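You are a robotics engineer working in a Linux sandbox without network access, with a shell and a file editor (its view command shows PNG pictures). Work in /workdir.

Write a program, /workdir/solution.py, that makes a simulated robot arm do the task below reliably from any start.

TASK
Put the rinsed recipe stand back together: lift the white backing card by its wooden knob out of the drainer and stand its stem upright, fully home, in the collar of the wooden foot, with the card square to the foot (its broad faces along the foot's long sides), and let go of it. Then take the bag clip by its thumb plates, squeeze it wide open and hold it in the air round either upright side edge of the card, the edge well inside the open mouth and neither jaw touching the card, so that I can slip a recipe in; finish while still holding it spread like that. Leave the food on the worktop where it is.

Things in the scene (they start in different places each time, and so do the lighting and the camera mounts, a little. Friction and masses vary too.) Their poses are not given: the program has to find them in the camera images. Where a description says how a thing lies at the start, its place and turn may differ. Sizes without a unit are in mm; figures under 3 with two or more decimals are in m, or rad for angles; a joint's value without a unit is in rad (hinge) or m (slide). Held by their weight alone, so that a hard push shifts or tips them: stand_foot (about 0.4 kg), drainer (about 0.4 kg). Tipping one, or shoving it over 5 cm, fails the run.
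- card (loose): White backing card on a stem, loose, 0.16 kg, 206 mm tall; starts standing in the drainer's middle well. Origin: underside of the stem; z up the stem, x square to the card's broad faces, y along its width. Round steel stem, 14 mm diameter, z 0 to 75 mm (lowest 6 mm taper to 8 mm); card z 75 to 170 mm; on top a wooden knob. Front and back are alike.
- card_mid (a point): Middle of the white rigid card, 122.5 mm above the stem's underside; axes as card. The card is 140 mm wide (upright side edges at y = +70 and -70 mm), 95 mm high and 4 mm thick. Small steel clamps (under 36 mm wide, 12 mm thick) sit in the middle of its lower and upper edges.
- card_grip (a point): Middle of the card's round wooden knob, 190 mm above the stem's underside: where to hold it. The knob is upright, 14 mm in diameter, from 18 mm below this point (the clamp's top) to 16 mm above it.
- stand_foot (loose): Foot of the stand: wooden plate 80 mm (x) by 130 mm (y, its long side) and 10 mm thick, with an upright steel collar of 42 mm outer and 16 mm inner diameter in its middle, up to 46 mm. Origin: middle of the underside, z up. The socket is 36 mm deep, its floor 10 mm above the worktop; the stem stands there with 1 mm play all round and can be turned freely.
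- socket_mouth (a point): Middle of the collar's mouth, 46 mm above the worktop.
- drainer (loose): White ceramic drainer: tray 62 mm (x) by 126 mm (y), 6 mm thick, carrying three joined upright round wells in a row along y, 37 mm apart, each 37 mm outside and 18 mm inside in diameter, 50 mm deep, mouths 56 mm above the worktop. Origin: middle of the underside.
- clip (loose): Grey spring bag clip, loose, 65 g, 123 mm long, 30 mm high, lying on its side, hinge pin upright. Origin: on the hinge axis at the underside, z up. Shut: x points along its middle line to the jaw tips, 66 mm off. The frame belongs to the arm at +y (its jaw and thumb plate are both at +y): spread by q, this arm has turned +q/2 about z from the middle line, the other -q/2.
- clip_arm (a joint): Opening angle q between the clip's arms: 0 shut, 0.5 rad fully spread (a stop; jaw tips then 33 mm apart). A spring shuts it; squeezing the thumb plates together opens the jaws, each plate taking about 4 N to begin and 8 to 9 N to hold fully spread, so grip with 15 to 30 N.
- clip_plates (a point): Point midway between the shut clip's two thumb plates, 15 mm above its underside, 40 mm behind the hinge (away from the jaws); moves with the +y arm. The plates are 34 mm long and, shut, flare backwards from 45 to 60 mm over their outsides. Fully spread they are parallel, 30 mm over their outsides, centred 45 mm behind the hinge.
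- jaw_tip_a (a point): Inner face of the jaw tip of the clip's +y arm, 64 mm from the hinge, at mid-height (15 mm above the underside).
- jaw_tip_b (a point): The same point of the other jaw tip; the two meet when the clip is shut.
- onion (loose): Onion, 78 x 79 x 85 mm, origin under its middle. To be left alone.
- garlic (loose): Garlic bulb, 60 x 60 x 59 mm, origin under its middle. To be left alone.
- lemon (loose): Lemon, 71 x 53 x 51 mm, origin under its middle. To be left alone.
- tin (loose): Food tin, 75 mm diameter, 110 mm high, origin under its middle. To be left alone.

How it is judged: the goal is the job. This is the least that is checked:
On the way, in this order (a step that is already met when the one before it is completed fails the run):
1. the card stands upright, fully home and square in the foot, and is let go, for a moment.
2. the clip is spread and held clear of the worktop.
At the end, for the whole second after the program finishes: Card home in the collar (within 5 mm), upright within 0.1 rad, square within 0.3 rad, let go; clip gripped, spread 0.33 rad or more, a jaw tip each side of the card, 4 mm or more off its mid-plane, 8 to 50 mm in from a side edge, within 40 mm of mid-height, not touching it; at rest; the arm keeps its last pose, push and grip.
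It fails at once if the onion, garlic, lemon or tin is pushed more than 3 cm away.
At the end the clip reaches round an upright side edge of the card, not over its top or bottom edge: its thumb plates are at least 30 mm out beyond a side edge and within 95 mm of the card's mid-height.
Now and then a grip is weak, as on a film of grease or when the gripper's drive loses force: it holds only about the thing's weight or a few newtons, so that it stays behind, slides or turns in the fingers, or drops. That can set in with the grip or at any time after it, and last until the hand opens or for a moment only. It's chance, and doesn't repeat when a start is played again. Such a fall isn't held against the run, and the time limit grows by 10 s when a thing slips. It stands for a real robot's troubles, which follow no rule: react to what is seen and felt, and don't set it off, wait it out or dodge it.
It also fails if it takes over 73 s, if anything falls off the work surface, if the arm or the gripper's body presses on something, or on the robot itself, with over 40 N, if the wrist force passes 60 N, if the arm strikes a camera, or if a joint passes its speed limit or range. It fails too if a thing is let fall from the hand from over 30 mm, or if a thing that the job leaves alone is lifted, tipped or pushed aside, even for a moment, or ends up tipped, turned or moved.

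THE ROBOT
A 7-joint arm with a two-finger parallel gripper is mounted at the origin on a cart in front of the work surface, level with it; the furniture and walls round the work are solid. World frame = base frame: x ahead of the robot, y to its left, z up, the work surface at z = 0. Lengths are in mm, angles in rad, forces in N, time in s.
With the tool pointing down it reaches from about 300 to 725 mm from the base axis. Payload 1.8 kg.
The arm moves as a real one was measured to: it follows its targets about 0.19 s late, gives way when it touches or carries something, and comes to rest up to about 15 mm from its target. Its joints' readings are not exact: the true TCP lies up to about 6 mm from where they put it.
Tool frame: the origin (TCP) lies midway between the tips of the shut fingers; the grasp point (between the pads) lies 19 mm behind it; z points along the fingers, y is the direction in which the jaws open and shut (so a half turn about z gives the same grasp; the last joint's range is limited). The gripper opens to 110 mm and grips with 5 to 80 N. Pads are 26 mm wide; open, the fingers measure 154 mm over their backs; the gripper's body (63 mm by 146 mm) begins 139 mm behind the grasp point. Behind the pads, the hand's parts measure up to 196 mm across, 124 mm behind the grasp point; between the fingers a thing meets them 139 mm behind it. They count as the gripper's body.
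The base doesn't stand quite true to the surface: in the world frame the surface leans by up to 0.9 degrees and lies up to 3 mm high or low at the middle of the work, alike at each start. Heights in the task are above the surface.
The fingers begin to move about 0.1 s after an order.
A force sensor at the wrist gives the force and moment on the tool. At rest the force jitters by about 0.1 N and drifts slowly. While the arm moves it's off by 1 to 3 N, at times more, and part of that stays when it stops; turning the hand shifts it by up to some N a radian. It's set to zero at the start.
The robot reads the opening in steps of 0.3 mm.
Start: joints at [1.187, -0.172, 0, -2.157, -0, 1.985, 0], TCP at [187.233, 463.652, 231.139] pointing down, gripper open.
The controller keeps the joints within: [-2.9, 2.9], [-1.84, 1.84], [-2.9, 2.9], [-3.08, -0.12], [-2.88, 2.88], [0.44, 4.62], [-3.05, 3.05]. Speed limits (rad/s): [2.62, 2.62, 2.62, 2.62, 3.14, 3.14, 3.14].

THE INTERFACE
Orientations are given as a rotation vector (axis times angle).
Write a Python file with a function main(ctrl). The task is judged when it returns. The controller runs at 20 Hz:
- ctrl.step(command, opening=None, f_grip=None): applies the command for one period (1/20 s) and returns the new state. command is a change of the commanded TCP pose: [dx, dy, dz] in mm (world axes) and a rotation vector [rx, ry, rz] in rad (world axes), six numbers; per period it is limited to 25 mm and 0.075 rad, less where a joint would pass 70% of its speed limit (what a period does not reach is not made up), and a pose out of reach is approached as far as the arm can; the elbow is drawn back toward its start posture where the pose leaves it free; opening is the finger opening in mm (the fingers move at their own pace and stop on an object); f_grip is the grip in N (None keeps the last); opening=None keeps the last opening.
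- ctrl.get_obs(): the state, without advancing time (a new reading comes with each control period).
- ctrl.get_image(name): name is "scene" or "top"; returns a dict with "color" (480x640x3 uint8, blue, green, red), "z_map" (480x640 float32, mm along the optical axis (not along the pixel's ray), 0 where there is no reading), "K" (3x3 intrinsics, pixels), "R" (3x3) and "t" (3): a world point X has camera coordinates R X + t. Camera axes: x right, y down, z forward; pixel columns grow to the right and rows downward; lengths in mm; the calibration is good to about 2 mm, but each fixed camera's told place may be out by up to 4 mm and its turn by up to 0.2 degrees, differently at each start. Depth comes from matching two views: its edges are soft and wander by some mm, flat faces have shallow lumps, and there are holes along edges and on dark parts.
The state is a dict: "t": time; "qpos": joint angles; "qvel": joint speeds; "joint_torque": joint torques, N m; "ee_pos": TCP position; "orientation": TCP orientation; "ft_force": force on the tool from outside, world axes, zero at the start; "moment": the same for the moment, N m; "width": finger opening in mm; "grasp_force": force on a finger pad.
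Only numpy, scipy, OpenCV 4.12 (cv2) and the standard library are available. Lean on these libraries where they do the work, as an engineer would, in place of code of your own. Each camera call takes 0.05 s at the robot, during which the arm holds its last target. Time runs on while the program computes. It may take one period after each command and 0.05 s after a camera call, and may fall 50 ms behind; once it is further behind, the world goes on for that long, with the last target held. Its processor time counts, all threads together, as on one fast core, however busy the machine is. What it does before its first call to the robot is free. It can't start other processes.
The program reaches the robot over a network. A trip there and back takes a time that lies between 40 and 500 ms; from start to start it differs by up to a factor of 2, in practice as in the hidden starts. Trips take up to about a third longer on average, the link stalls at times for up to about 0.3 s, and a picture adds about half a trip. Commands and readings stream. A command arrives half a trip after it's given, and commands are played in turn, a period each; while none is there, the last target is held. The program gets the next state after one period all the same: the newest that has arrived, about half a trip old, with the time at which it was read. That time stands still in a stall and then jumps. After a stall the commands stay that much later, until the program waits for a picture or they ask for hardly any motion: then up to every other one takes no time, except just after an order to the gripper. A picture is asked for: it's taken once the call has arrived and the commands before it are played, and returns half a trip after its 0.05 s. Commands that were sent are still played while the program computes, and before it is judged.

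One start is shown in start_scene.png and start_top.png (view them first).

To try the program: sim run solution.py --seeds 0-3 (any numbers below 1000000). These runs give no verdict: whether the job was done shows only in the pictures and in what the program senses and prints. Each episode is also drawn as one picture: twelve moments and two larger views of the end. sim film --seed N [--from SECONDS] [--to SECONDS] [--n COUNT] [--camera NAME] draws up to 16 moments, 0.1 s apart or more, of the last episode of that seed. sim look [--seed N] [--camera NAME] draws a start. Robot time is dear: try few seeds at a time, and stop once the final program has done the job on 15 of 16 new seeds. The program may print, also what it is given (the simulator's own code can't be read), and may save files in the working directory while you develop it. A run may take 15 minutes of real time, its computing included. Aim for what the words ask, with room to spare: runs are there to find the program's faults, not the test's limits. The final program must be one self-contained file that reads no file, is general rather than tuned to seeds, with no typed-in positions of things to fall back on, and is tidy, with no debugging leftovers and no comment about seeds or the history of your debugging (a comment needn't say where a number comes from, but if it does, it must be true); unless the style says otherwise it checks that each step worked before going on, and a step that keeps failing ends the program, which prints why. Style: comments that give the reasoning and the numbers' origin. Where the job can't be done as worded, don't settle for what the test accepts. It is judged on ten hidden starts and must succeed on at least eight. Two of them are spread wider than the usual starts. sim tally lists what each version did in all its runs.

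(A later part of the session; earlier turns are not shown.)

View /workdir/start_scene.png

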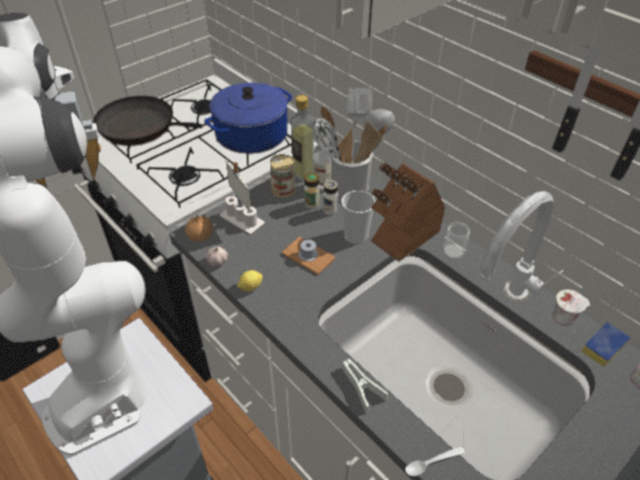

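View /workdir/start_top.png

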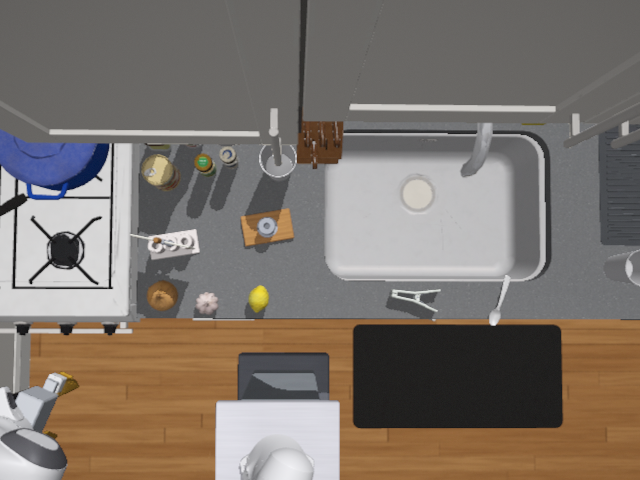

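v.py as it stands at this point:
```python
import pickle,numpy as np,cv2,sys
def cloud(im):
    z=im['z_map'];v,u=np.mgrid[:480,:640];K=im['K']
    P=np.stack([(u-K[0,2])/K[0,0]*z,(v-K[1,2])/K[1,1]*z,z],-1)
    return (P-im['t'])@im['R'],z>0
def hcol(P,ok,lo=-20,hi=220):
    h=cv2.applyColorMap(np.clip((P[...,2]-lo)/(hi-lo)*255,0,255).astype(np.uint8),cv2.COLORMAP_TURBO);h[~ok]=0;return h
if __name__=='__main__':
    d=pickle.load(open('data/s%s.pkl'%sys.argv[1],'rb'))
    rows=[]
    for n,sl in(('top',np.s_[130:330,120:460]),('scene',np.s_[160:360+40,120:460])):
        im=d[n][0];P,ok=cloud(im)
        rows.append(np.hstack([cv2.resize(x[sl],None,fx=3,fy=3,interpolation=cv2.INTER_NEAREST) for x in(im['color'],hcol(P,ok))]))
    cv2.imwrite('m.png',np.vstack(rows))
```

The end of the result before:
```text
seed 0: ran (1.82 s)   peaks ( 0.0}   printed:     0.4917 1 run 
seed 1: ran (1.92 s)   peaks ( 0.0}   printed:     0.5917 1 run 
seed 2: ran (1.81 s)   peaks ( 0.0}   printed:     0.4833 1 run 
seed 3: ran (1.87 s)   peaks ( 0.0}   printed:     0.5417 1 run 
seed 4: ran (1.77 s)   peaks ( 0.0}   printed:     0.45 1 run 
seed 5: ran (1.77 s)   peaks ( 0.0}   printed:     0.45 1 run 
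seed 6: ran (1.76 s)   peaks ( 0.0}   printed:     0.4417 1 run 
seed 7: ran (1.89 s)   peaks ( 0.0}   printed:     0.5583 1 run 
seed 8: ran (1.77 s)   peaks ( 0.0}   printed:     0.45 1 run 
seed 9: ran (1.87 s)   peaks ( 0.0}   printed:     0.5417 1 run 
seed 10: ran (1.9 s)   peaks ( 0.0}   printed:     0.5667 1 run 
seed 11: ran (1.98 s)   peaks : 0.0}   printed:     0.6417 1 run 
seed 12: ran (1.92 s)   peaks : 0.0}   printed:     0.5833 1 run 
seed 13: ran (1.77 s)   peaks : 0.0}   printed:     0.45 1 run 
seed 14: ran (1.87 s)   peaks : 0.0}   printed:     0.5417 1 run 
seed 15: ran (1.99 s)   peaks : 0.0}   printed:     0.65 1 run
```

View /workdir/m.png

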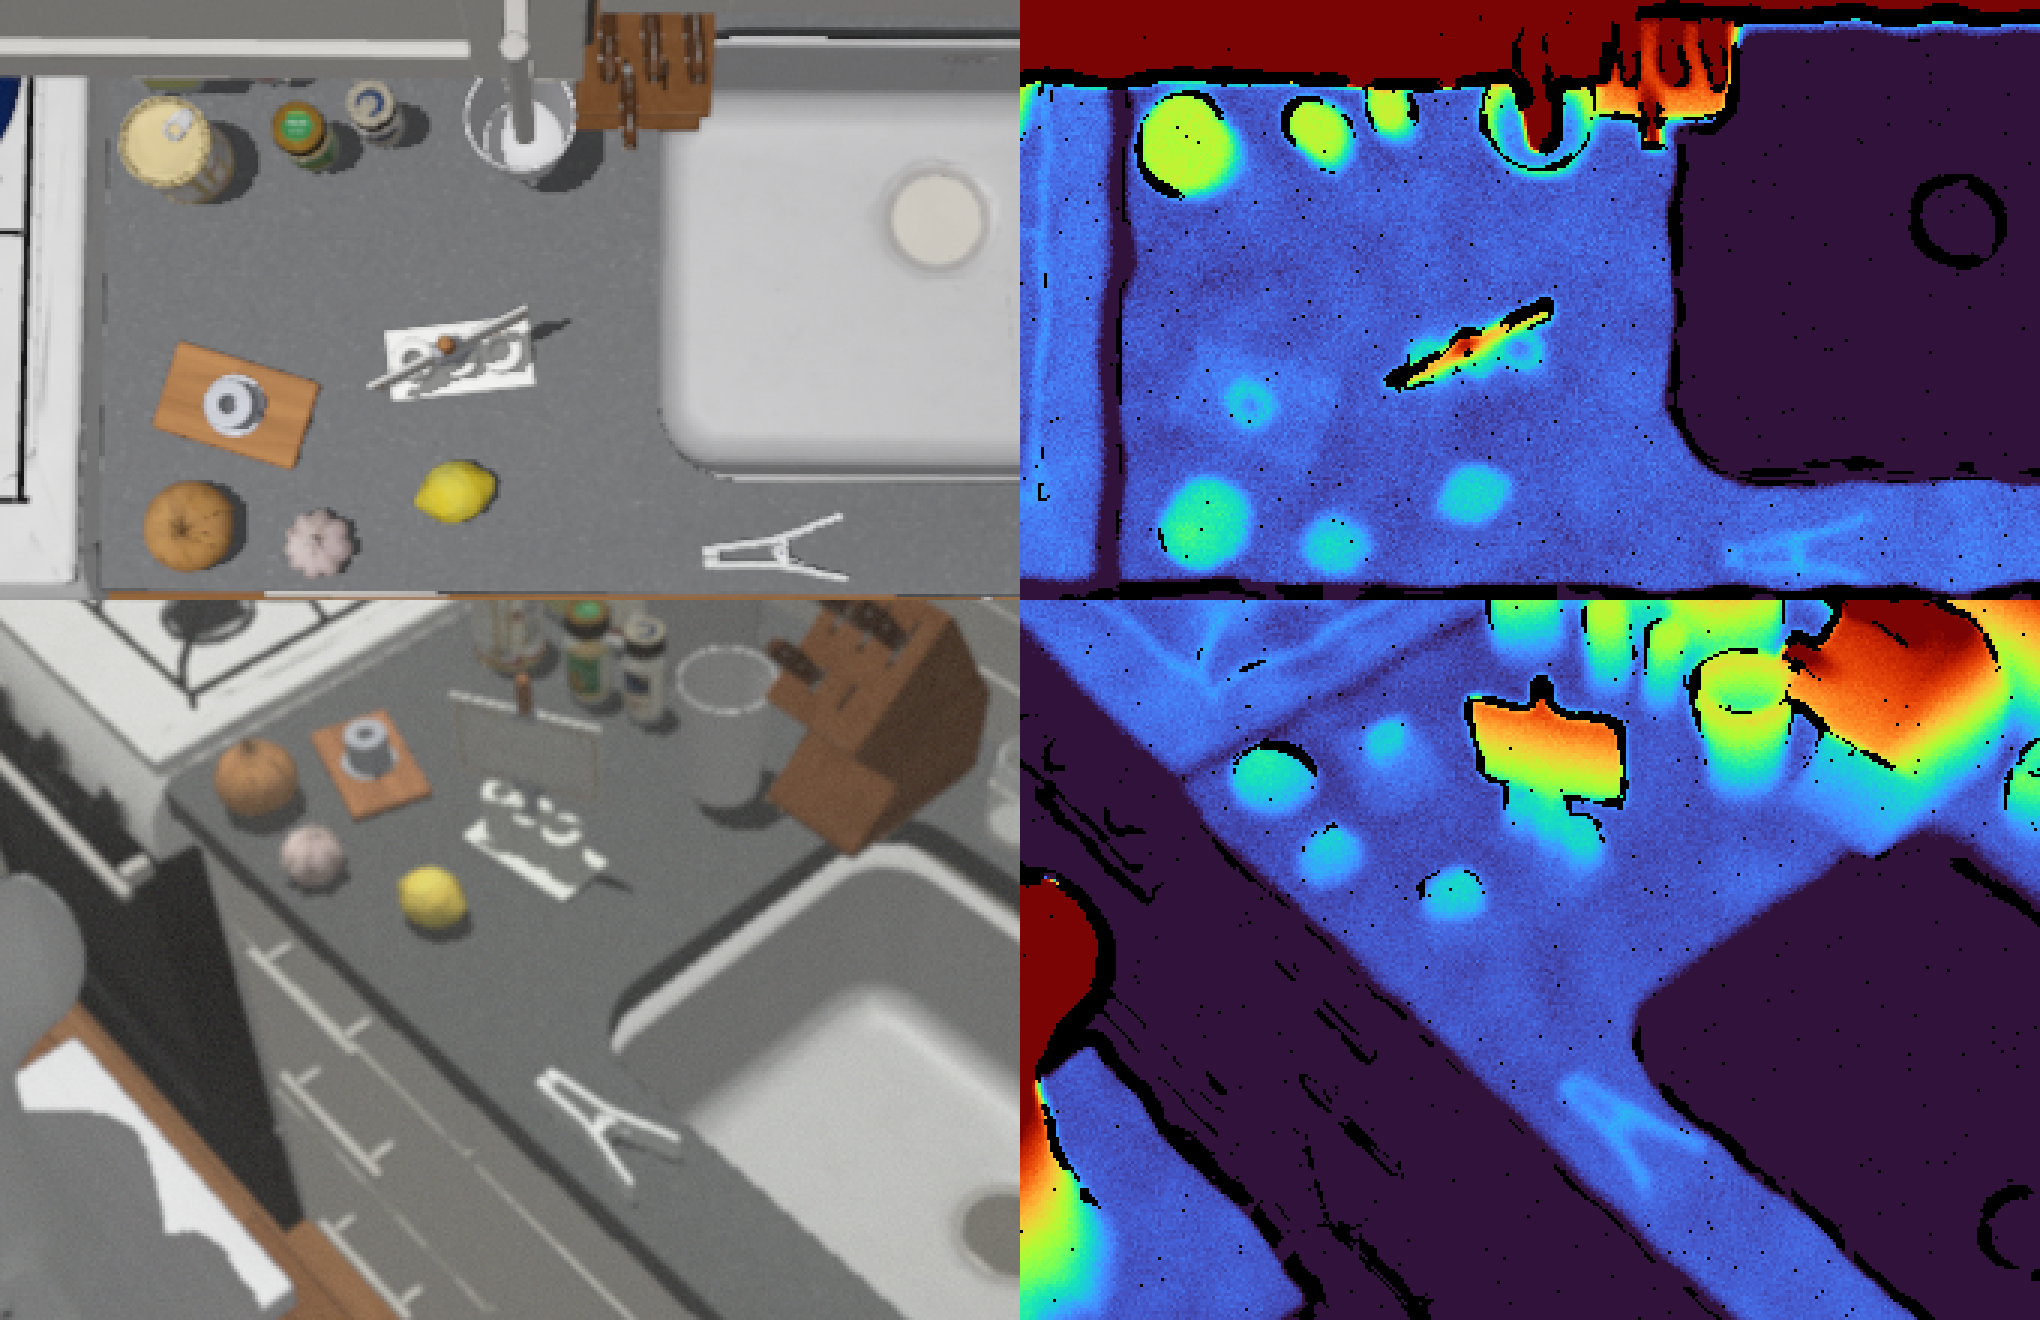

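```bash
cd /workdir; cat > v2.py <<'E'
from v import *
# plan & side views
W=np.zeros((900,1500,3),np.uint8);S=np.zeros((900,1000,3),np.uint8)
pts=[]
for s in (0,):
    d=pickle.load(open('data/s%d.pkl'%s,'rb'))
    for n in('top','scene'):
        P,ok=cloud(d[n][0]);pts.append(np.c_[P[ok],d[n][0]['color'][ok]])
p=np.vstack(pts);p=p[np.argsort(p[:,2])]
q=p[(p[:,2]>-30)&(p[:,2]<480)]
col=cv2.applyColorMap(np.clip(q[:,2]/480*255,0,255).astype(np.uint8)[:,None],cv2.COLORMAP_TURBO)[:,0]
for a,c in zip(q,col):
    cv2.circle(W,(int(750-a[1]),int(1000-a[0])),2,c.tolist(),-1)
for x in range(200,1001,100): cv2.line(W,(0,1000-x),(1500,1000-x),(255,255,255),1);cv2.putText(W,str(x),(0,1000-x),0,.5,(255,255,255))
for y in range(-700,701,100): cv2.line(W,(750-y,0),(750-y,900),(255,255,255),1);cv2.putText(W,str(y),(750-y,890),0,.5,(255,255,255))
q=p[(abs(p[:,1]-100)<450)&(p[:,0]>280)]
for a in q: cv2.circle(S,(int(a[0]*.8),int(850-a[2]*.8)),1,a[3:].tolist(),-1)
for x in range(200,1101,100): cv2.line(S,(int(x*.8),0),(int(x*.8),900),(0,255,255),1);cv2.putText(S,str(x),(int(x*.8),890),0,.5,(255,255,255))
for x in range(0,1101,100): cv2.line(S,(0,int(850-x*.8)),(1000,int(850-x*.8)),(0,255,255),1);cv2.putText(S,str(x),(0,int(850-x*.8)),0,.5,(255,255,255))
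cv2.imwrite('m.png',np.hstack([W[:,100:1300],S]))
for s in range(16):
    d=pickle.load(open('data/s%d.pkl'%s,'rb'))
    out=[]
    for n in('top','scene'):
        P,ok=cloud(d[n][0]);m=ok&(abs(P[...,2])<15)&(P[...,0]>350)&(P[...,0]<750)&(P[...,1]>-500)&(P[...,1]<330)
        Q=P[m];A=np.c_[Q[:,0]-520,Q[:,1]-100,np.ones(len(Q))];w=np.ones(len(Q),bool)
        for i in range(5):
            c=np.linalg.lstsq(A[w],Q[w,2],rcond=None)[0];r=A@c-Q[:,2];w=abs(r)<2*r[w].std()+1
        out+=[np.degrees(c[0]),np.degrees(c[1]),c[2],r[w].std()]
    print(s,np.round(out,2), np.abs(d['top'][0]['color'].astype(float)-d['top'][1]['color']).mean().round(2))
E
python3 v2.py
```

View /workdir/m.png

```text
0 [-0.01 -0.45  4.95  3.99  0.1  -0.5   1.66  3.26] 0.68
1 [-0.06 -0.39 -0.9   4.2   0.26 -0.46  0.8   3.31] 0.68
2 [ 0.44 -0.42  5.13  3.98  0.36 -0.23  4.87  3.42] 0.73
3 [ 0.01 -0.75  3.55  4.05 -0.09 -0.67 -6.92  3.63] 0.67
4 [ 0.02 -0.46  3.64  4.17  0.3  -0.74 -0.16  3.42] 0.68
5 [-0.02 -0.48 -7.08  3.98 -0.01 -0.65 -0.01  3.3 ] 0.69
6 [ 0.03 -0.46  6.33  3.82  0.26 -0.57  1.09  3.26] 0.68
7 [ 0.37 -0.67 -0.39  4.07  0.18 -0.41  2.25  3.24] 0.71
8 [ 0.02 -0.43  5.28  4.03  0.51 -0.78 -0.97  3.27] 0.68
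9 [ 0.19 -0.51  6.8   3.71  0.07 -0.37  4.33  3.42] 0.69
10 [ 0.09 -0.26  3.86  4.38  0.08 -0.54  4.21  3.29] 0.63
11 [-0.03 -0.63  1.08  4.1   0.02 -0.6  -0.39  3.45] 0.69
12 [ 0.1  -0.36 -0.62  4.33  0.35 -0.83 -3.72  3.38] 0.69
13 [ 0.05 -0.52  5.51  3.87  0.19 -0.58  5.12  3.34] 0.64
14 [-0.08 -0.56  2.5   4.11  0.25 -0.53 -0.6   3.26] 0.65
15 [-0.07 -0.47 -3.82  4.14  0.57 -0.49  0.64  3.44] 0.65
```

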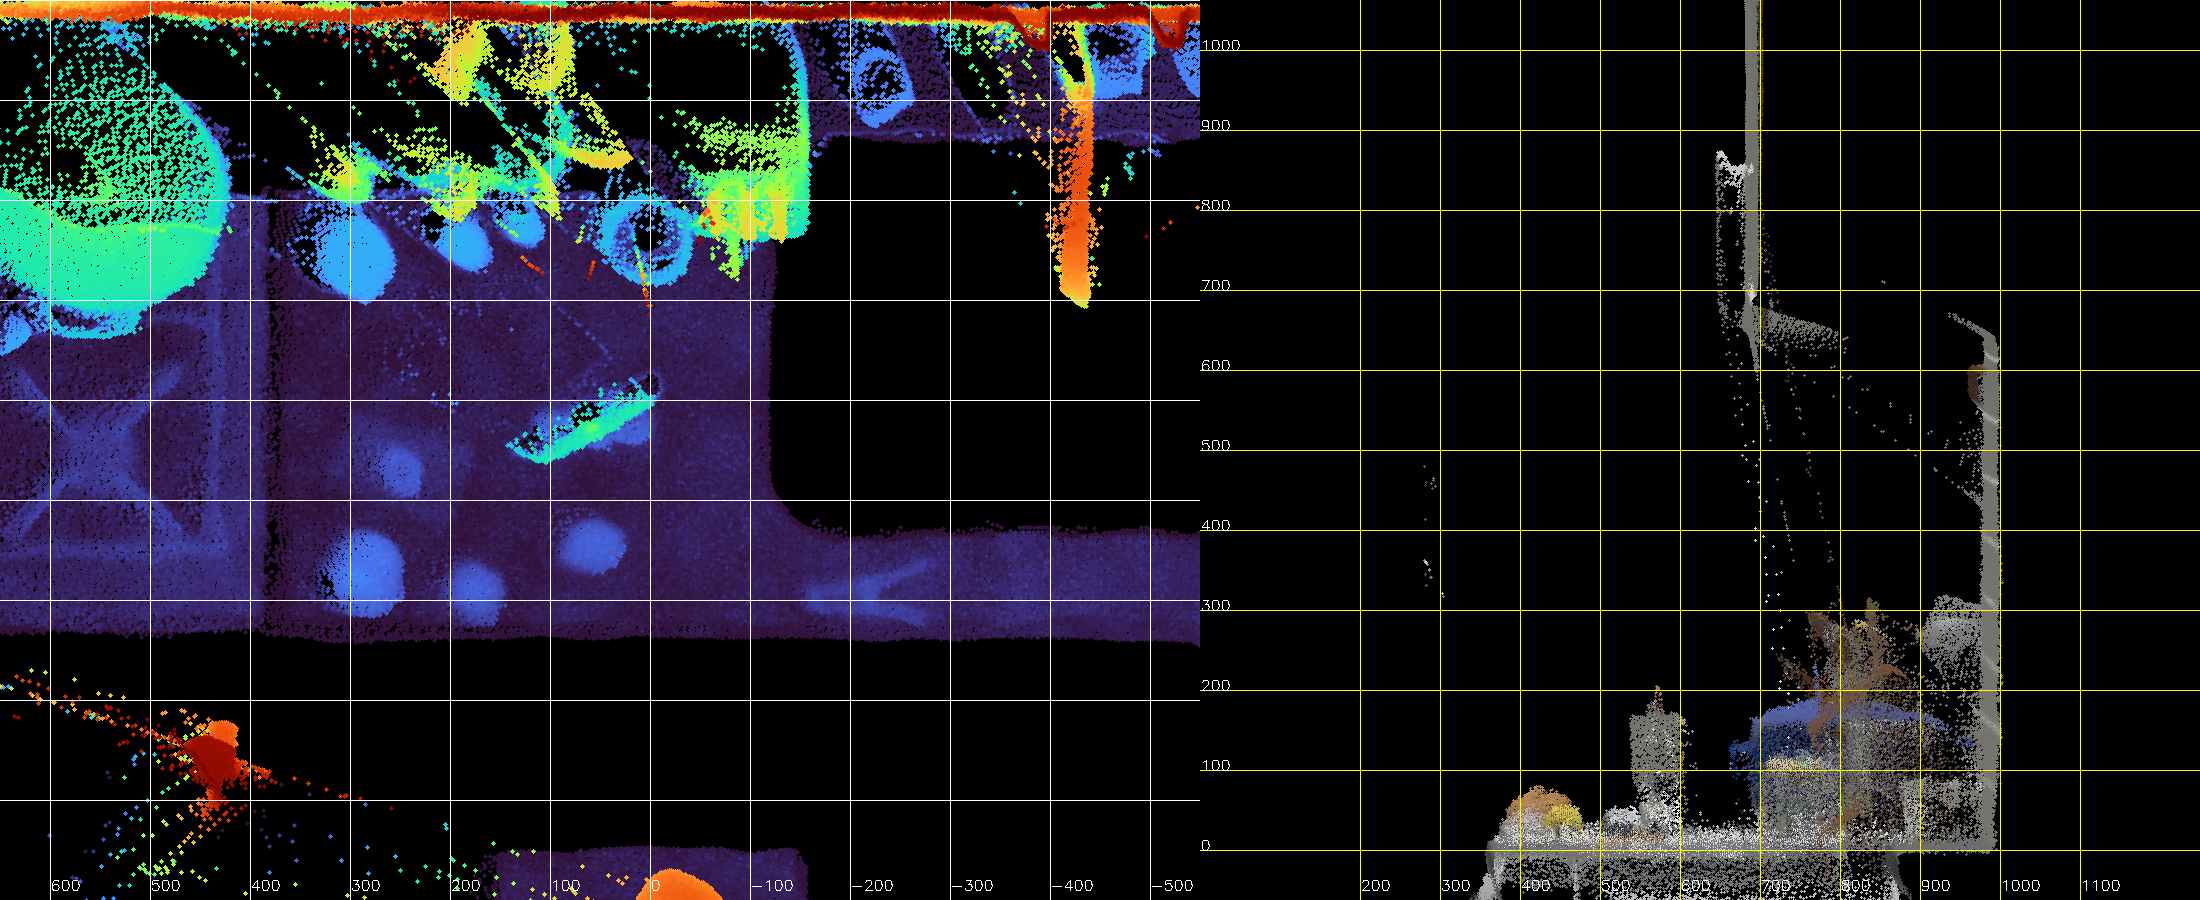

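```bash
cd /workdir; cat > kin.py <<'E'
import numpy as np
DH=[(0,333,0),(0,0,-np.pi/2),(0,316,np.pi/2),(82.5,0,np.pi/2),(-82.5,384,-np.pi/2),(0,0,np.pi/2),(88,0,np.pi/2)]
def fk(q):
    T=np.eye(4);out=[]
    for (a,d,al),t in zip(DH,q):
        ca,sa,ct,st=np.cos(al),np.sin(al),np.cos(t),np.sin(t)
        T=T@np.array([[ct,-st,0,a],[st*ca,ct*ca,-sa,-sa*d],[st*sa,ct*sa,ca,ca*d],[0,0,0,1]]);out.append(T)
    return out
if __name__=='__main__':
    o=fk([1.187,-0.172,0,-2.157,0,1.985,0]);print(np.round(o[-1],2))
E
python3 kin.py; cat > v3.py <<'E'
from v import *
ims=[];im2=[]
for s in range(16):
    d=pickle.load(open('data/s%d.pkl'%s,'rb'))
    ims.append(cv2.resize(d['top'][0]['color'][190:290,115:315],None,fx=2.5,fy=2.5,interpolation=cv2.INTER_CUBIC))
    im2.append(cv2.resize(d['scene'][0]['color'][150:290,170:370],None,fx=2.5,fy=2.5,interpolation=cv2.INTER_CUBIC))
cv2.imwrite('m.png',np.vstack([np.hstack(ims[i:i+4]) for i in range(0,16,4)]))
cv2.imwrite('m2.png',np.vstack([np.hstack(im2[i:i+4]) for i in range(0,16,4)]))
E
python3 v3.py
```

View /workdir/m.png

View /workdir/m2.png

```text
[[ 3.7000e-01  9.3000e-01  0.0000e+00  1.8720e+02]
 [ 9.3000e-01 -3.7000e-01  0.0000e+00  4.6356e+02]
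 [ 0.0000e+00  0.0000e+00 -1.0000e+00  5.7944e+02]
 [ 0.0000e+00  0.0000e+00  0.0000e+00  1.0000e+00]]
```

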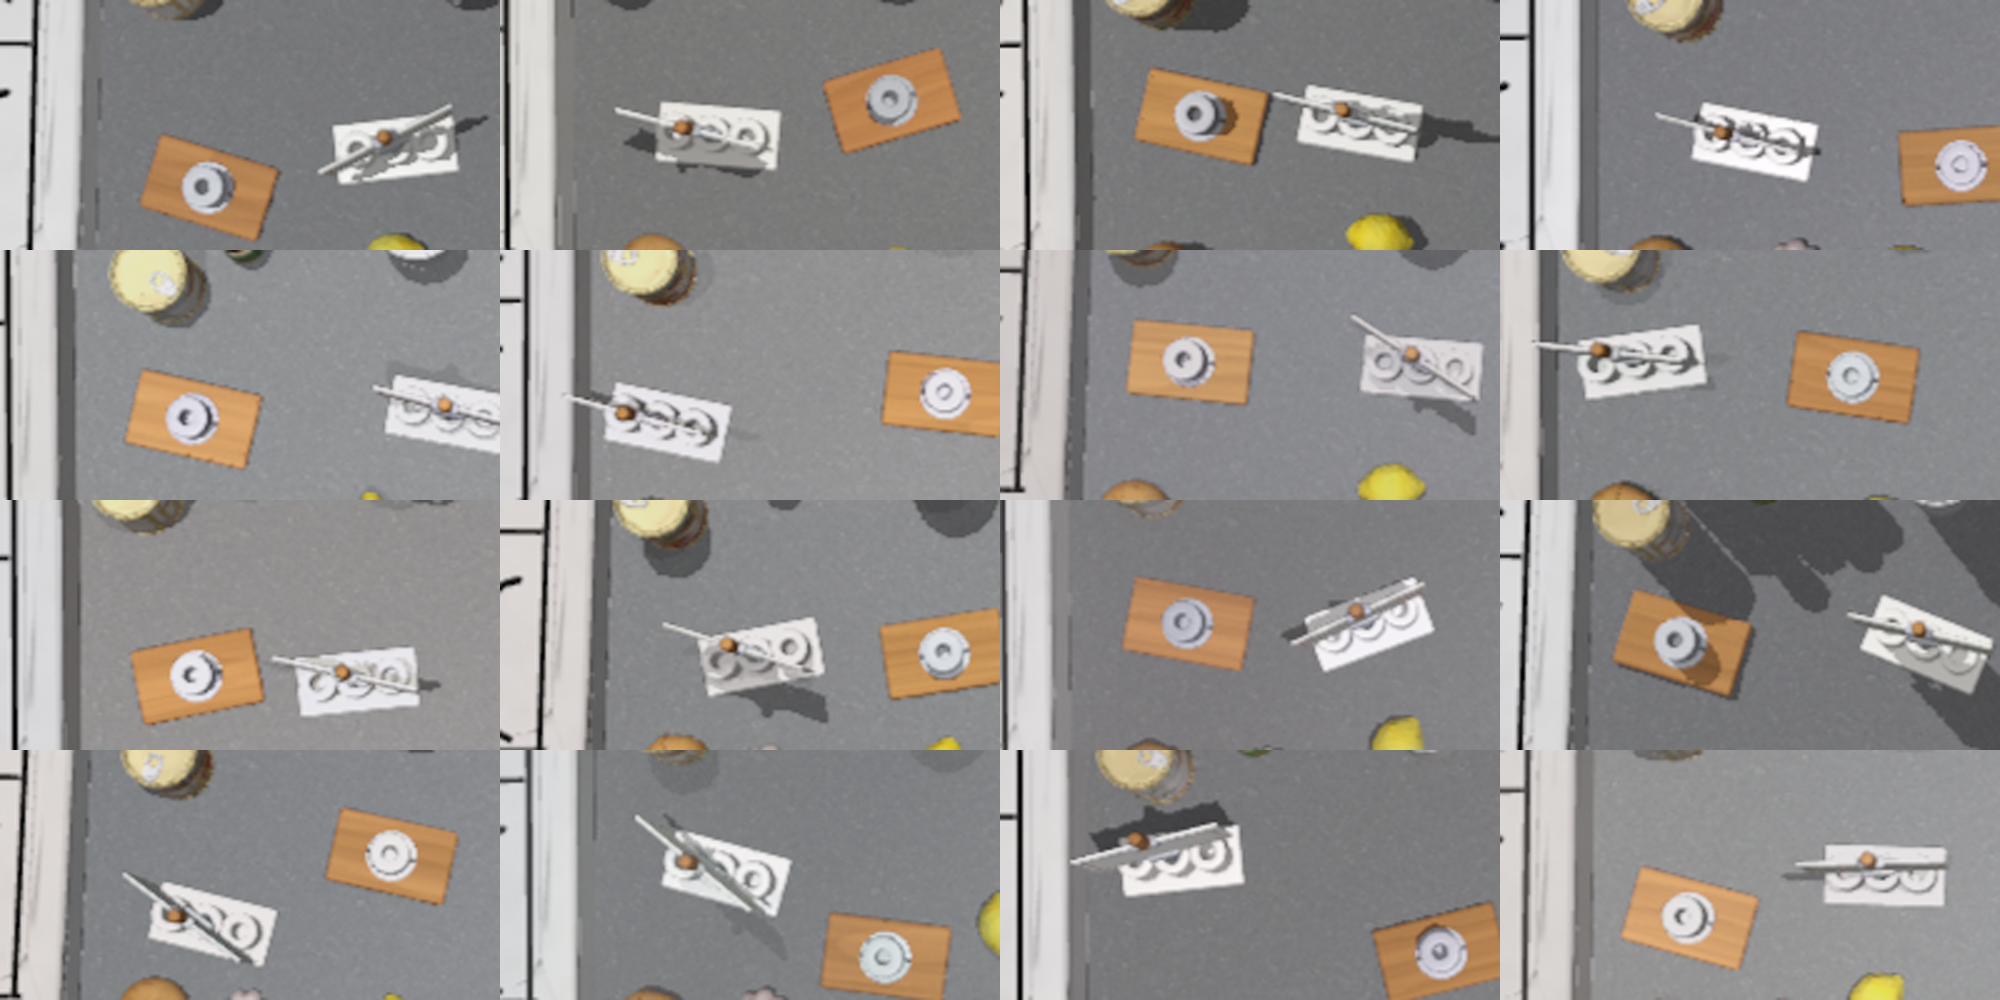

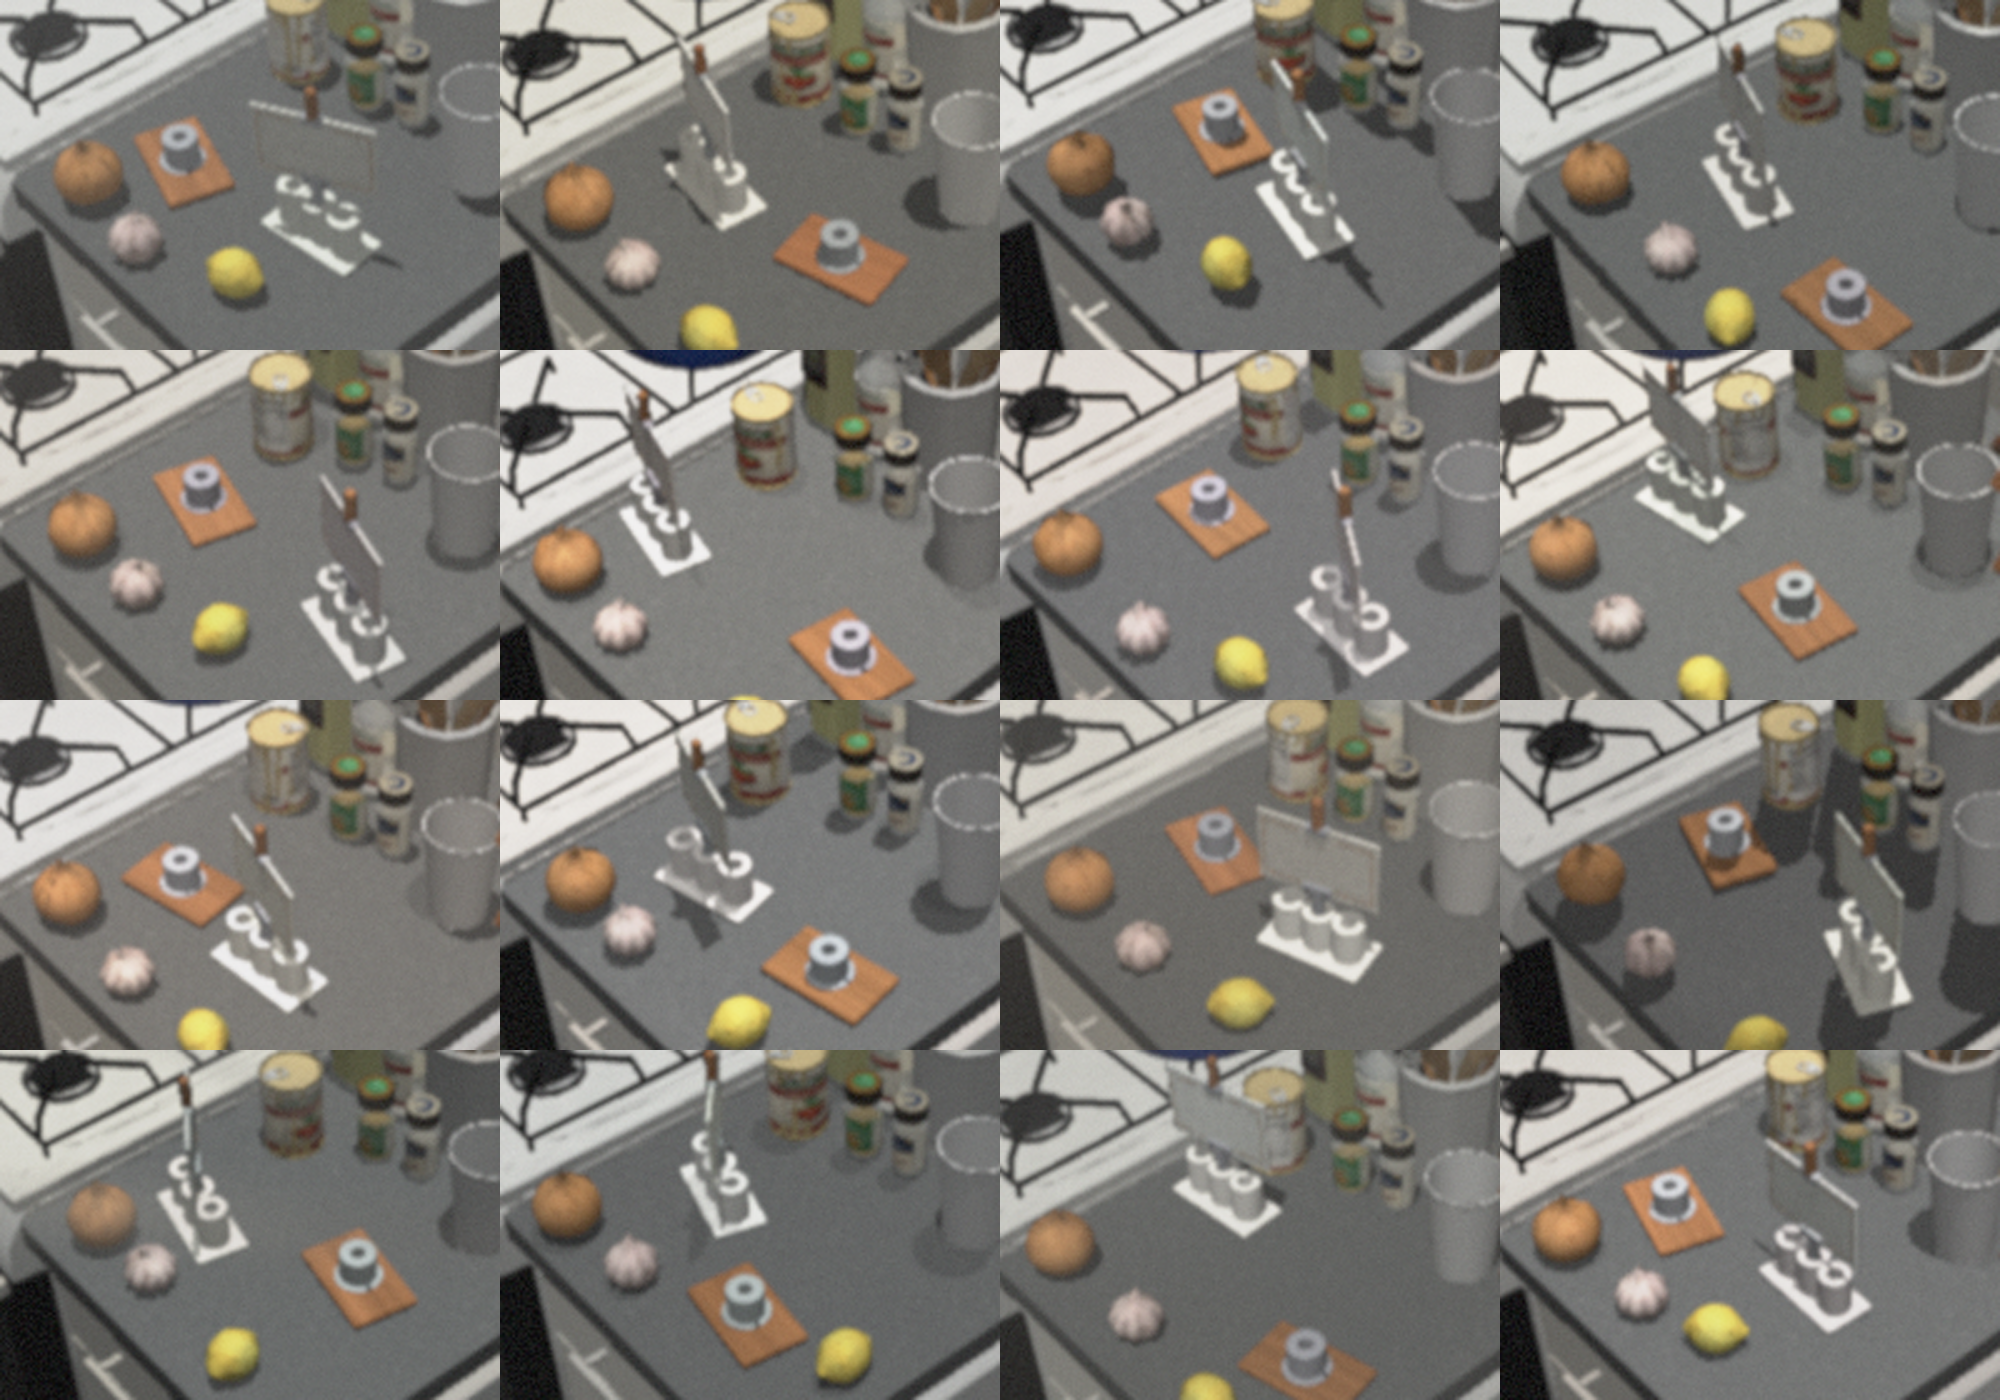

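```bash
cd /workdir; cat > v4.py <<'E'
from v import *
ims=[]
def ortho(im,z,x0,x1,y0,y1,res):
    X,Y=np.meshgrid(np.arange(x1,x0,-res),np.arange(y1,y0,-res),indexing='ij')
    P=np.stack([X,Y,0*X+z],-1)@im['R'].T+im['t'];p=P@im['K'].T
    return cv2.remap(im['color'],(p[...,0]/p[...,2]).astype('f4'),(p[...,1]/p[...,2]).astype('f4'),cv2.INTER_CUBIC)
for s in range(12):
    d=pickle.load(open('data/s%d.pkl'%s,'rb'))
    ims.append(ortho(d['top'][0],34,350,500,-400,-70,.5))
cv2.imwrite('m.png',np.vstack([np.hstack(ims[i:i+3]) for i in range(0,12,3)]))
E
python3 v4.py
```

View /workdir/m.png

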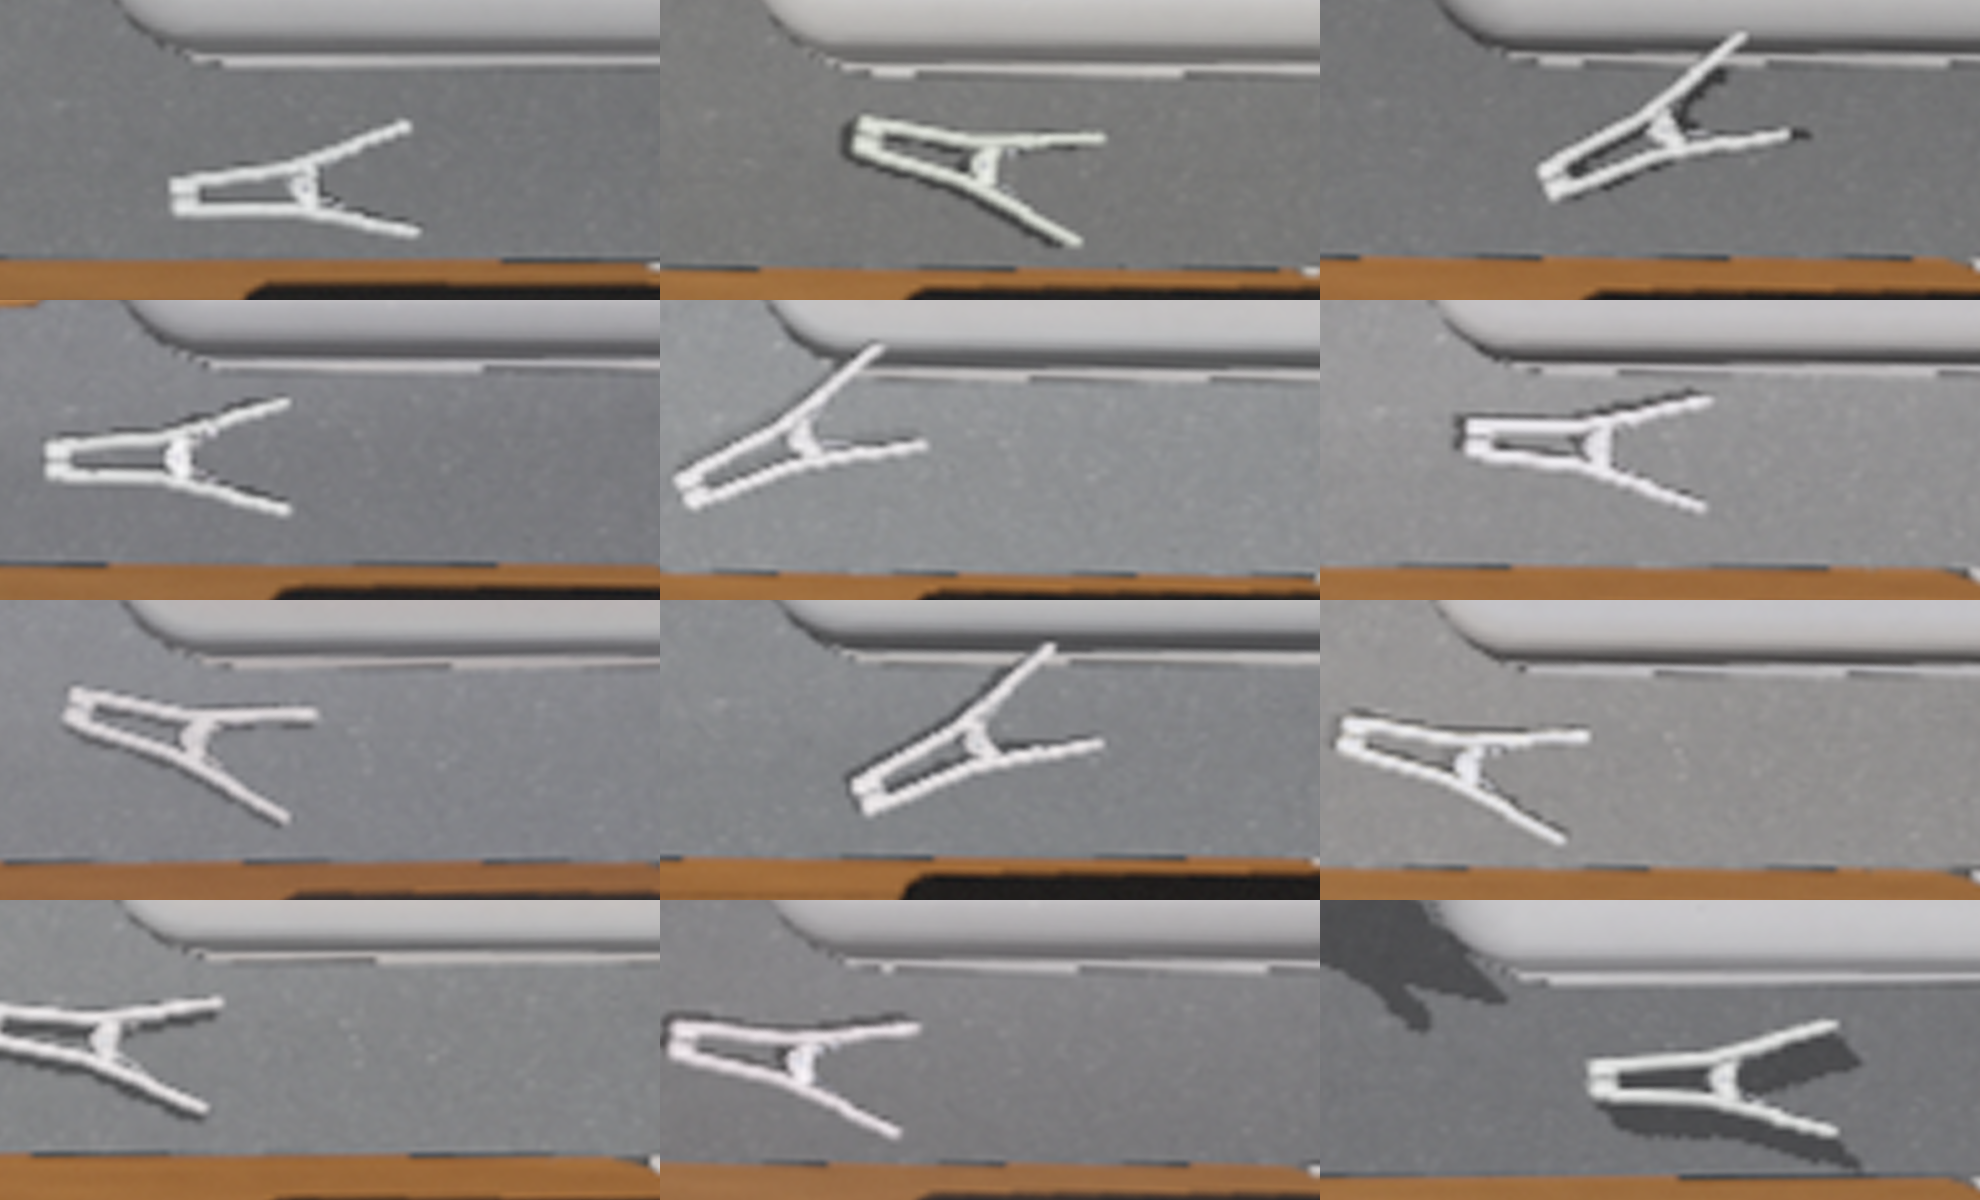

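```bash
cd /workdir; cat > perc.py <<'E'
import cv2
import numpy as np
from scipy.optimize import minimize
from scipy.spatial.transform import Rotation

def turn(xy, a):
    c, s = np.cos(a), np.sin(a)
    return np.asarray(xy, float) @ np.array([[c, s], [-s, c]])

def wrap(a, period=2*np.pi):
    return (a + period/2) % period - period/2

class View:
    def __init__(self, im, plane=None):
        self.K, self.R, self.t = im["K"], im["R"], im["t"]
        self.eye = -self.R.T @ self.t
        b, g, r = cv2.split(im["color"].astype(np.float32))
        self.grey = (b+g+r)/3
        self.wood = (r-b)/(b+g+r+30)
        self.warm = r-b
        self.yellow = (g-b)/(np.maximum(r-b,1))
        z = im["z_map"]
        v, u = np.mgrid[:z.shape[0], :z.shape[1]].astype(np.float32)
        K=self.K
        cam = np.dstack([(u-K[0,2])/K[0,0]*z, (v-K[1,2])/K[1,1]*z, z]).astype(np.float32)
        self.cloud = cam @ self.R.astype(np.float32) + self.eye.astype(np.float32)
        self.valid = z > 0
        self.plane = self.fit_plane() if plane is None else plane
        self.height = np.where(self.valid, self.cloud[...,2]-self.floor(self.cloud), np.nan)
    def fit_plane(self):
        p = self.cloud[::3,::3][self.valid[::3,::3]].astype(float)
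        p = p[(np.abs(p[:,2])<20)&(p[:,0]>300)&(np.hypot(p[:,0],p[:,1])<760)]
        A = np.c_[p[:,:2], np.ones(len(p))]
        keep = np.ones(len(p), bool)
        for _ in range(6):
            c = np.linalg.lstsq(A[keep], p[keep,2], rcond=None)[0]
            r = A@c-p[:,2]
            keep = np.abs(r) < 2*r[keep].std()+1
        return c
    def floor(self, p):
        p=np.asarray(p)
        return p[...,0]*self.plane[0]+p[...,1]*self.plane[1]+self.plane[2]
    def pixel(self, xy, h):
        xy=np.asarray(xy,float)
        X = np.concatenate([xy, (self.floor(xy)+h)[...,None]], -1)
        p = (X@self.R.T+self.t)@self.K.T
        return p[...,:2]/p[...,2:]
    def ground(self, px, h):
        d = self.R.T @ np.linalg.solve(self.K, [px[0],px[1],1.0])
        s = (self.floor(self.eye)+h-self.eye[2])/(d[2]-self.plane[:2]@d[:2])
        return (self.eye+s*d)[:2]
    def sample(self, img, xy, h):
        p = self.pixel(xy,h).astype(np.float32)
        if p.ndim==2: return map_coordinates(img,[p[:,1],p[:,0]],order=1)
        return cv2.remap(img,p,None,cv2.INTER_LINEAR)
from scipy.ndimage import map_coordinates

def line(a,b,step=2.0):
    a,b=np.array(a,float),np.array(b,float)
    return np.linspace(a,b,int(np.linalg.norm(b-a)/step)+1)
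def rect(hx,hy):
    c=[(hx,hy),(-hx,hy),(-hx,-hy),(hx,-hy)]
    return np.vstack([line(c[i-1],c[i])[1:] for i in range(4)])
def ring(r,n=40):
    return turn([r,0],0)[0]*np.c_[np.cos(np.arange(n)*2*np.pi/n),np.sin(np.arange(n)*2*np.pi/n)]
def mirrored(p): return np.vstack([p,p*[1,-1]])

def search(view, img, on, off, h, period, box, res=3.0):
    xs,ys=np.arange(box[0],box[1],res),np.arange(box[2],box[3],res)
    plan=view.sample(img,np.dstack(np.meshgrid(xs,ys,indexing='ij')),h)
    n=int(np.linalg.norm(np.vstack([on,off]),axis=1).max()/res)+2
    best=(-np.inf,)
    for a in np.arange(0,period,0.1):
        k=np.zeros((2*n+1,2*n+1),np.float32)
        for pts,w in((on,1/len(on)),(off,-1/len(off))):
            i=np.rint(turn(pts,a)/res).astype(int)+n
            np.add.at(k,(i[:,0],i[:,1]),w)
        _,s,_,(j,i)=cv2.minMaxLoc(cv2.filter2D(plan,-1,k))
        if s>best[0]: best=(s,xs[i],ys[j],a)
    return np.array(best[1:])
def refine(view,img,on,off,h,pose):
    pts=np.vstack([on,off]);w=np.r_[np.full(len(on),1/len(on)),np.full(len(off),-1/len(off))]
    scale=np.array([1,1,1/60])
    def cost(d):
        p=pose+d*scale
        return -w@view.sample(img,turn(pts,p[2])+p[:2],h)
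    r=minimize(cost,np.zeros(3),method='Nelder-Mead',options=dict(initial_simplex=np.vstack([np.zeros(3),2*np.eye(3)]),xatol=.05,fatol=1e9))
    return pose+r.x*scale,-r.fun
REACH=(280,780,-620,620)
def find_foot(view):
    wood=np.clip(view.wood/0.2,0,1)
    low=np.where(np.abs(view.height-20)>50,0,wood).astype(np.float32)
    p=search(view,low,np.vstack([rect(35,60),rect(30,52)]),np.vstack([rect(45,70),ring(12,120)]),10,np.pi,REACH)
    lin=np.clip(view.wood,0,.4)
    return refine(view,lin,rect(38,63),rect(42,67),8,p)
def find_collar(view,p):
    return refine(view,view.grey,np.vstack([ring(11),ring(18.5)]),np.vstack([ring(5),ring(23.5)]),46,p)
def find_clip(view):
    thin=cv2.morphologyEx(view.grey,cv2.MORPH_TOPHAT,cv2.getStructuringElement(cv2.MORPH_ELLIPSE,(9,9)))
    thin=np.where(np.abs(view.height-20)>50,0,np.clip(thin/50,0,1)).astype(np.float32)
    on=mirrored(np.vstack([line((64,6.5),(0,10.5)),line((0,10.5),(-55,27)),line((0,0),(0,8))]))
    off=mirrored(np.vstack([line((64,14),(0,18)),line((0,18),(-53,34)),line((-14,6),(-57,19)),line((45,0),(12,0)),line((72,0),(72,8))]))
    p=search(view,thin,on,off,30,2*np.pi,REACH)
    q,_=refine(view,view.grey,on,off,30,p)
    return q,view.sample(thin,turn(on,q[2])+q[:2],30).mean()-view.sample(thin,turn(off,q[2])+q[:2],30).mean()
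def find_card(view,base):
    tall=((view.height>base+130)&(view.height<base+230)).astype(np.uint8)
    near=cv2.dilate(tall,np.ones((7,7),np.uint8))
    n,lab,st,cen=cv2.connectedComponentsWithStats((view.wood>.12).astype(np.uint8))
    best=None
    for i in range(1,n):
        if not 12<=st[i,4]<=90 or not near[int(cen[i,1]),int(cen[i,0])]: continue
        m=cv2.dilate((lab==i).astype(np.uint8),np.ones((3,3),np.uint8))
        mo=cv2.moments(m*np.clip(view.warm-15,0,None))
        px=(mo['m10']/mo['m00'],mo['m01']/mo['m00'])
        xy=view.ground(px,base+203)
        if not 300<np.hypot(*xy)<760 or xy[0]<280: continue
        p=view.cloud[(view.height>base+100)&(view.height<base+200)][:,:2]
        p=p[np.linalg.norm(p-xy,axis=1)<85]
        if len(p)<20: continue
        w,v=np.linalg.eigh(np.cov(p.T))
        a=np.arctan2(v[1,1],v[0,1])
        on=np.vstack([line((20,0),(68,0)),line((-20,0),(-68,0))])
        off=np.vstack([on+(0,5),on-(0,5)])
        grid=[(view.sample(view.grey,turn(on+(0,d),b)+xy,base+170).mean()-view.sample(view.grey,turn(off+(0,d),b)+xy,base+170).mean(),b,d) for b in a+np.arange(-.2,.2,.01) for d in np.arange(-3,3.1,1)]
        s,b,d=max(grid)
        print('   cand',xy.round(1),st[i,4],len(p),np.sqrt(w).round(1),'pca %.1f col %.1f d %.0f s %.0f'%(np.degrees(wrap(a,np.pi)%np.pi),np.degrees(wrap(b,np.pi)%np.pi),d,s))
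        if np.sqrt(w[0])<10 and (best is None or s>best[1]): best=(np.r_[xy,b],s)
    return best
def find_drainer(view,xy):
    on,off=rect(29,61),rect(33,65)
    p=search(view,view.grey,rect(27,59),rect(35,67),6,np.pi,(xy[0]-110,xy[0]+110,xy[1]-110,xy[1]+110),2.0)
    return refine(view,view.grey,on,off,6,p)
E
cat > t.py <<'E'
from perc import *
import pickle,time
np.set_printoptions(suppress=True,precision=2)
for s in range(16):
    d=pickle.load(open('data/s%d.pkl'%s,'rb'))
    t=time.process_time();v=View(d['top'][0]);f,sf=find_foot(v);c,sc=find_collar(v,f);cl,scl=find_clip(v);k,sk=find_card(v,6);dr,sd=find_drainer(v,k)
    t=time.process_time()-t
    v2=View(d['scene'][0]);f2,_=refine(v2,np.clip(v2.wood,0,.4),rect(38,63),rect(42,67),6,f)
    print(s,'foot',f,'%.2f'%sf,'collar-foot',(c-f)[:2],'scene-top',(f2-f)[:2],'knob-dr',(k-dr)[:2],'%.0f'%sd,'clip',cl,'%.2f t %.2f'%(scl,t))
E
python3 t.py
```

```text
   cand [571.6  56.3] 25 157 [ 2.6 27.8] pca 117.9 col 117.3 d -1 s 63
0 foot [530.49 248.26   2.85] 0.18 collar-foot [0.06 1.53] scene-top [-4.44  1.34] knob-dr [-1.04  1.41] 70 clip [ 406.55 -219.71    1.65] 0.91 t 0.61
   cand [557.5 220.3] 34 43 [2.6 6.3] pca 69.7 col 74.8 d -1 s 61
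1 foot [591.58  37.65   0.27] 0.20 collar-foot [1.81 0.93] scene-top [ 3.94 -4.17] knob-dr [-0.98  0.41] 70 clip [ 418.52 -231.64    1.33] 0.84 t 0.59
   cand [585.6  83. ] 28 88 [ 2.7 18.6] pca 72.2 col 74.0 d -1 s 65
2 foot [598.75 248.84   2.9 ] 0.19 collar-foot [0.2  1.42] scene-top [-7.88  0.74] knob-dr [-1.02  1.55] 79 clip [ 435.42 -240.21    1.99] 0.84 t 0.62
   cand [561.2 195.1] 31 46 [3.4 9.8] pca 70.4 col 74.4 d 0 s 52
3 foot [533.8  -24.82   0.05] 0.18 collar-foot [0.78 4.64] scene-top [4.03 6.97] knob-dr [-0.5   1.54] 83 clip [ 421.14 -157.89    1.59] 0.85 t 0.51
   cand [563.1 -21.1] 21 80 [ 2. 26.] pca 69.4 col 74.0 d -1 s 48
4 foot [567.02 241.7    2.89] 0.17 collar-foot [0.03 1.47] scene-top [-1.45  1.4 ] knob-dr [-0.74  2.1 ] 64 clip [ 429.98 -140.15    1.99] 0.87 t 0.60
   cand [543.3 285.7] 34 72 [3.  9.9] pca 78.4 col 73.2 d 0 s 55
5 foot [569.17 -12.23   3.01] 0.19 collar-foot [ 2.41 -0.82] scene-top [0.63 0.16] knob-dr [-0.86  1.14] 63 clip [ 426.09 -209.84    1.51] 0.78 t 0.54
   cand [582.3   9.5] 22 47 [ 2.9 18.4] pca 58.8 col 58.8 d -1 s 41
6 foot [583.48 252.33   3.07] 0.16 collar-foot [0.63 1.17] scene-top [1.02 4.9 ] knob-dr [-1.23  2.5 ] 53 clip [ 431.3  -167.19    1.31] 0.86 t 0.58
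   cand [590.3 279.5] 33 62 [19.5 33. ] pca 24.4 col 33.5 d 3 s 6
Traceback (most recent call last):
  File "/workdir/t.py", line 6, in <module>
    t=time.process_time();v=View(d['top'][0]);f,sf=find_foot(v);c,sc=find_collar(v,f);cl,scl=find_clip(v);k,sk=find_card(v,6);dr,sd=find_drainer(v,k)
                                                                                                          ^^^^
TypeError: cannot unpack non-iterable NoneType object
```

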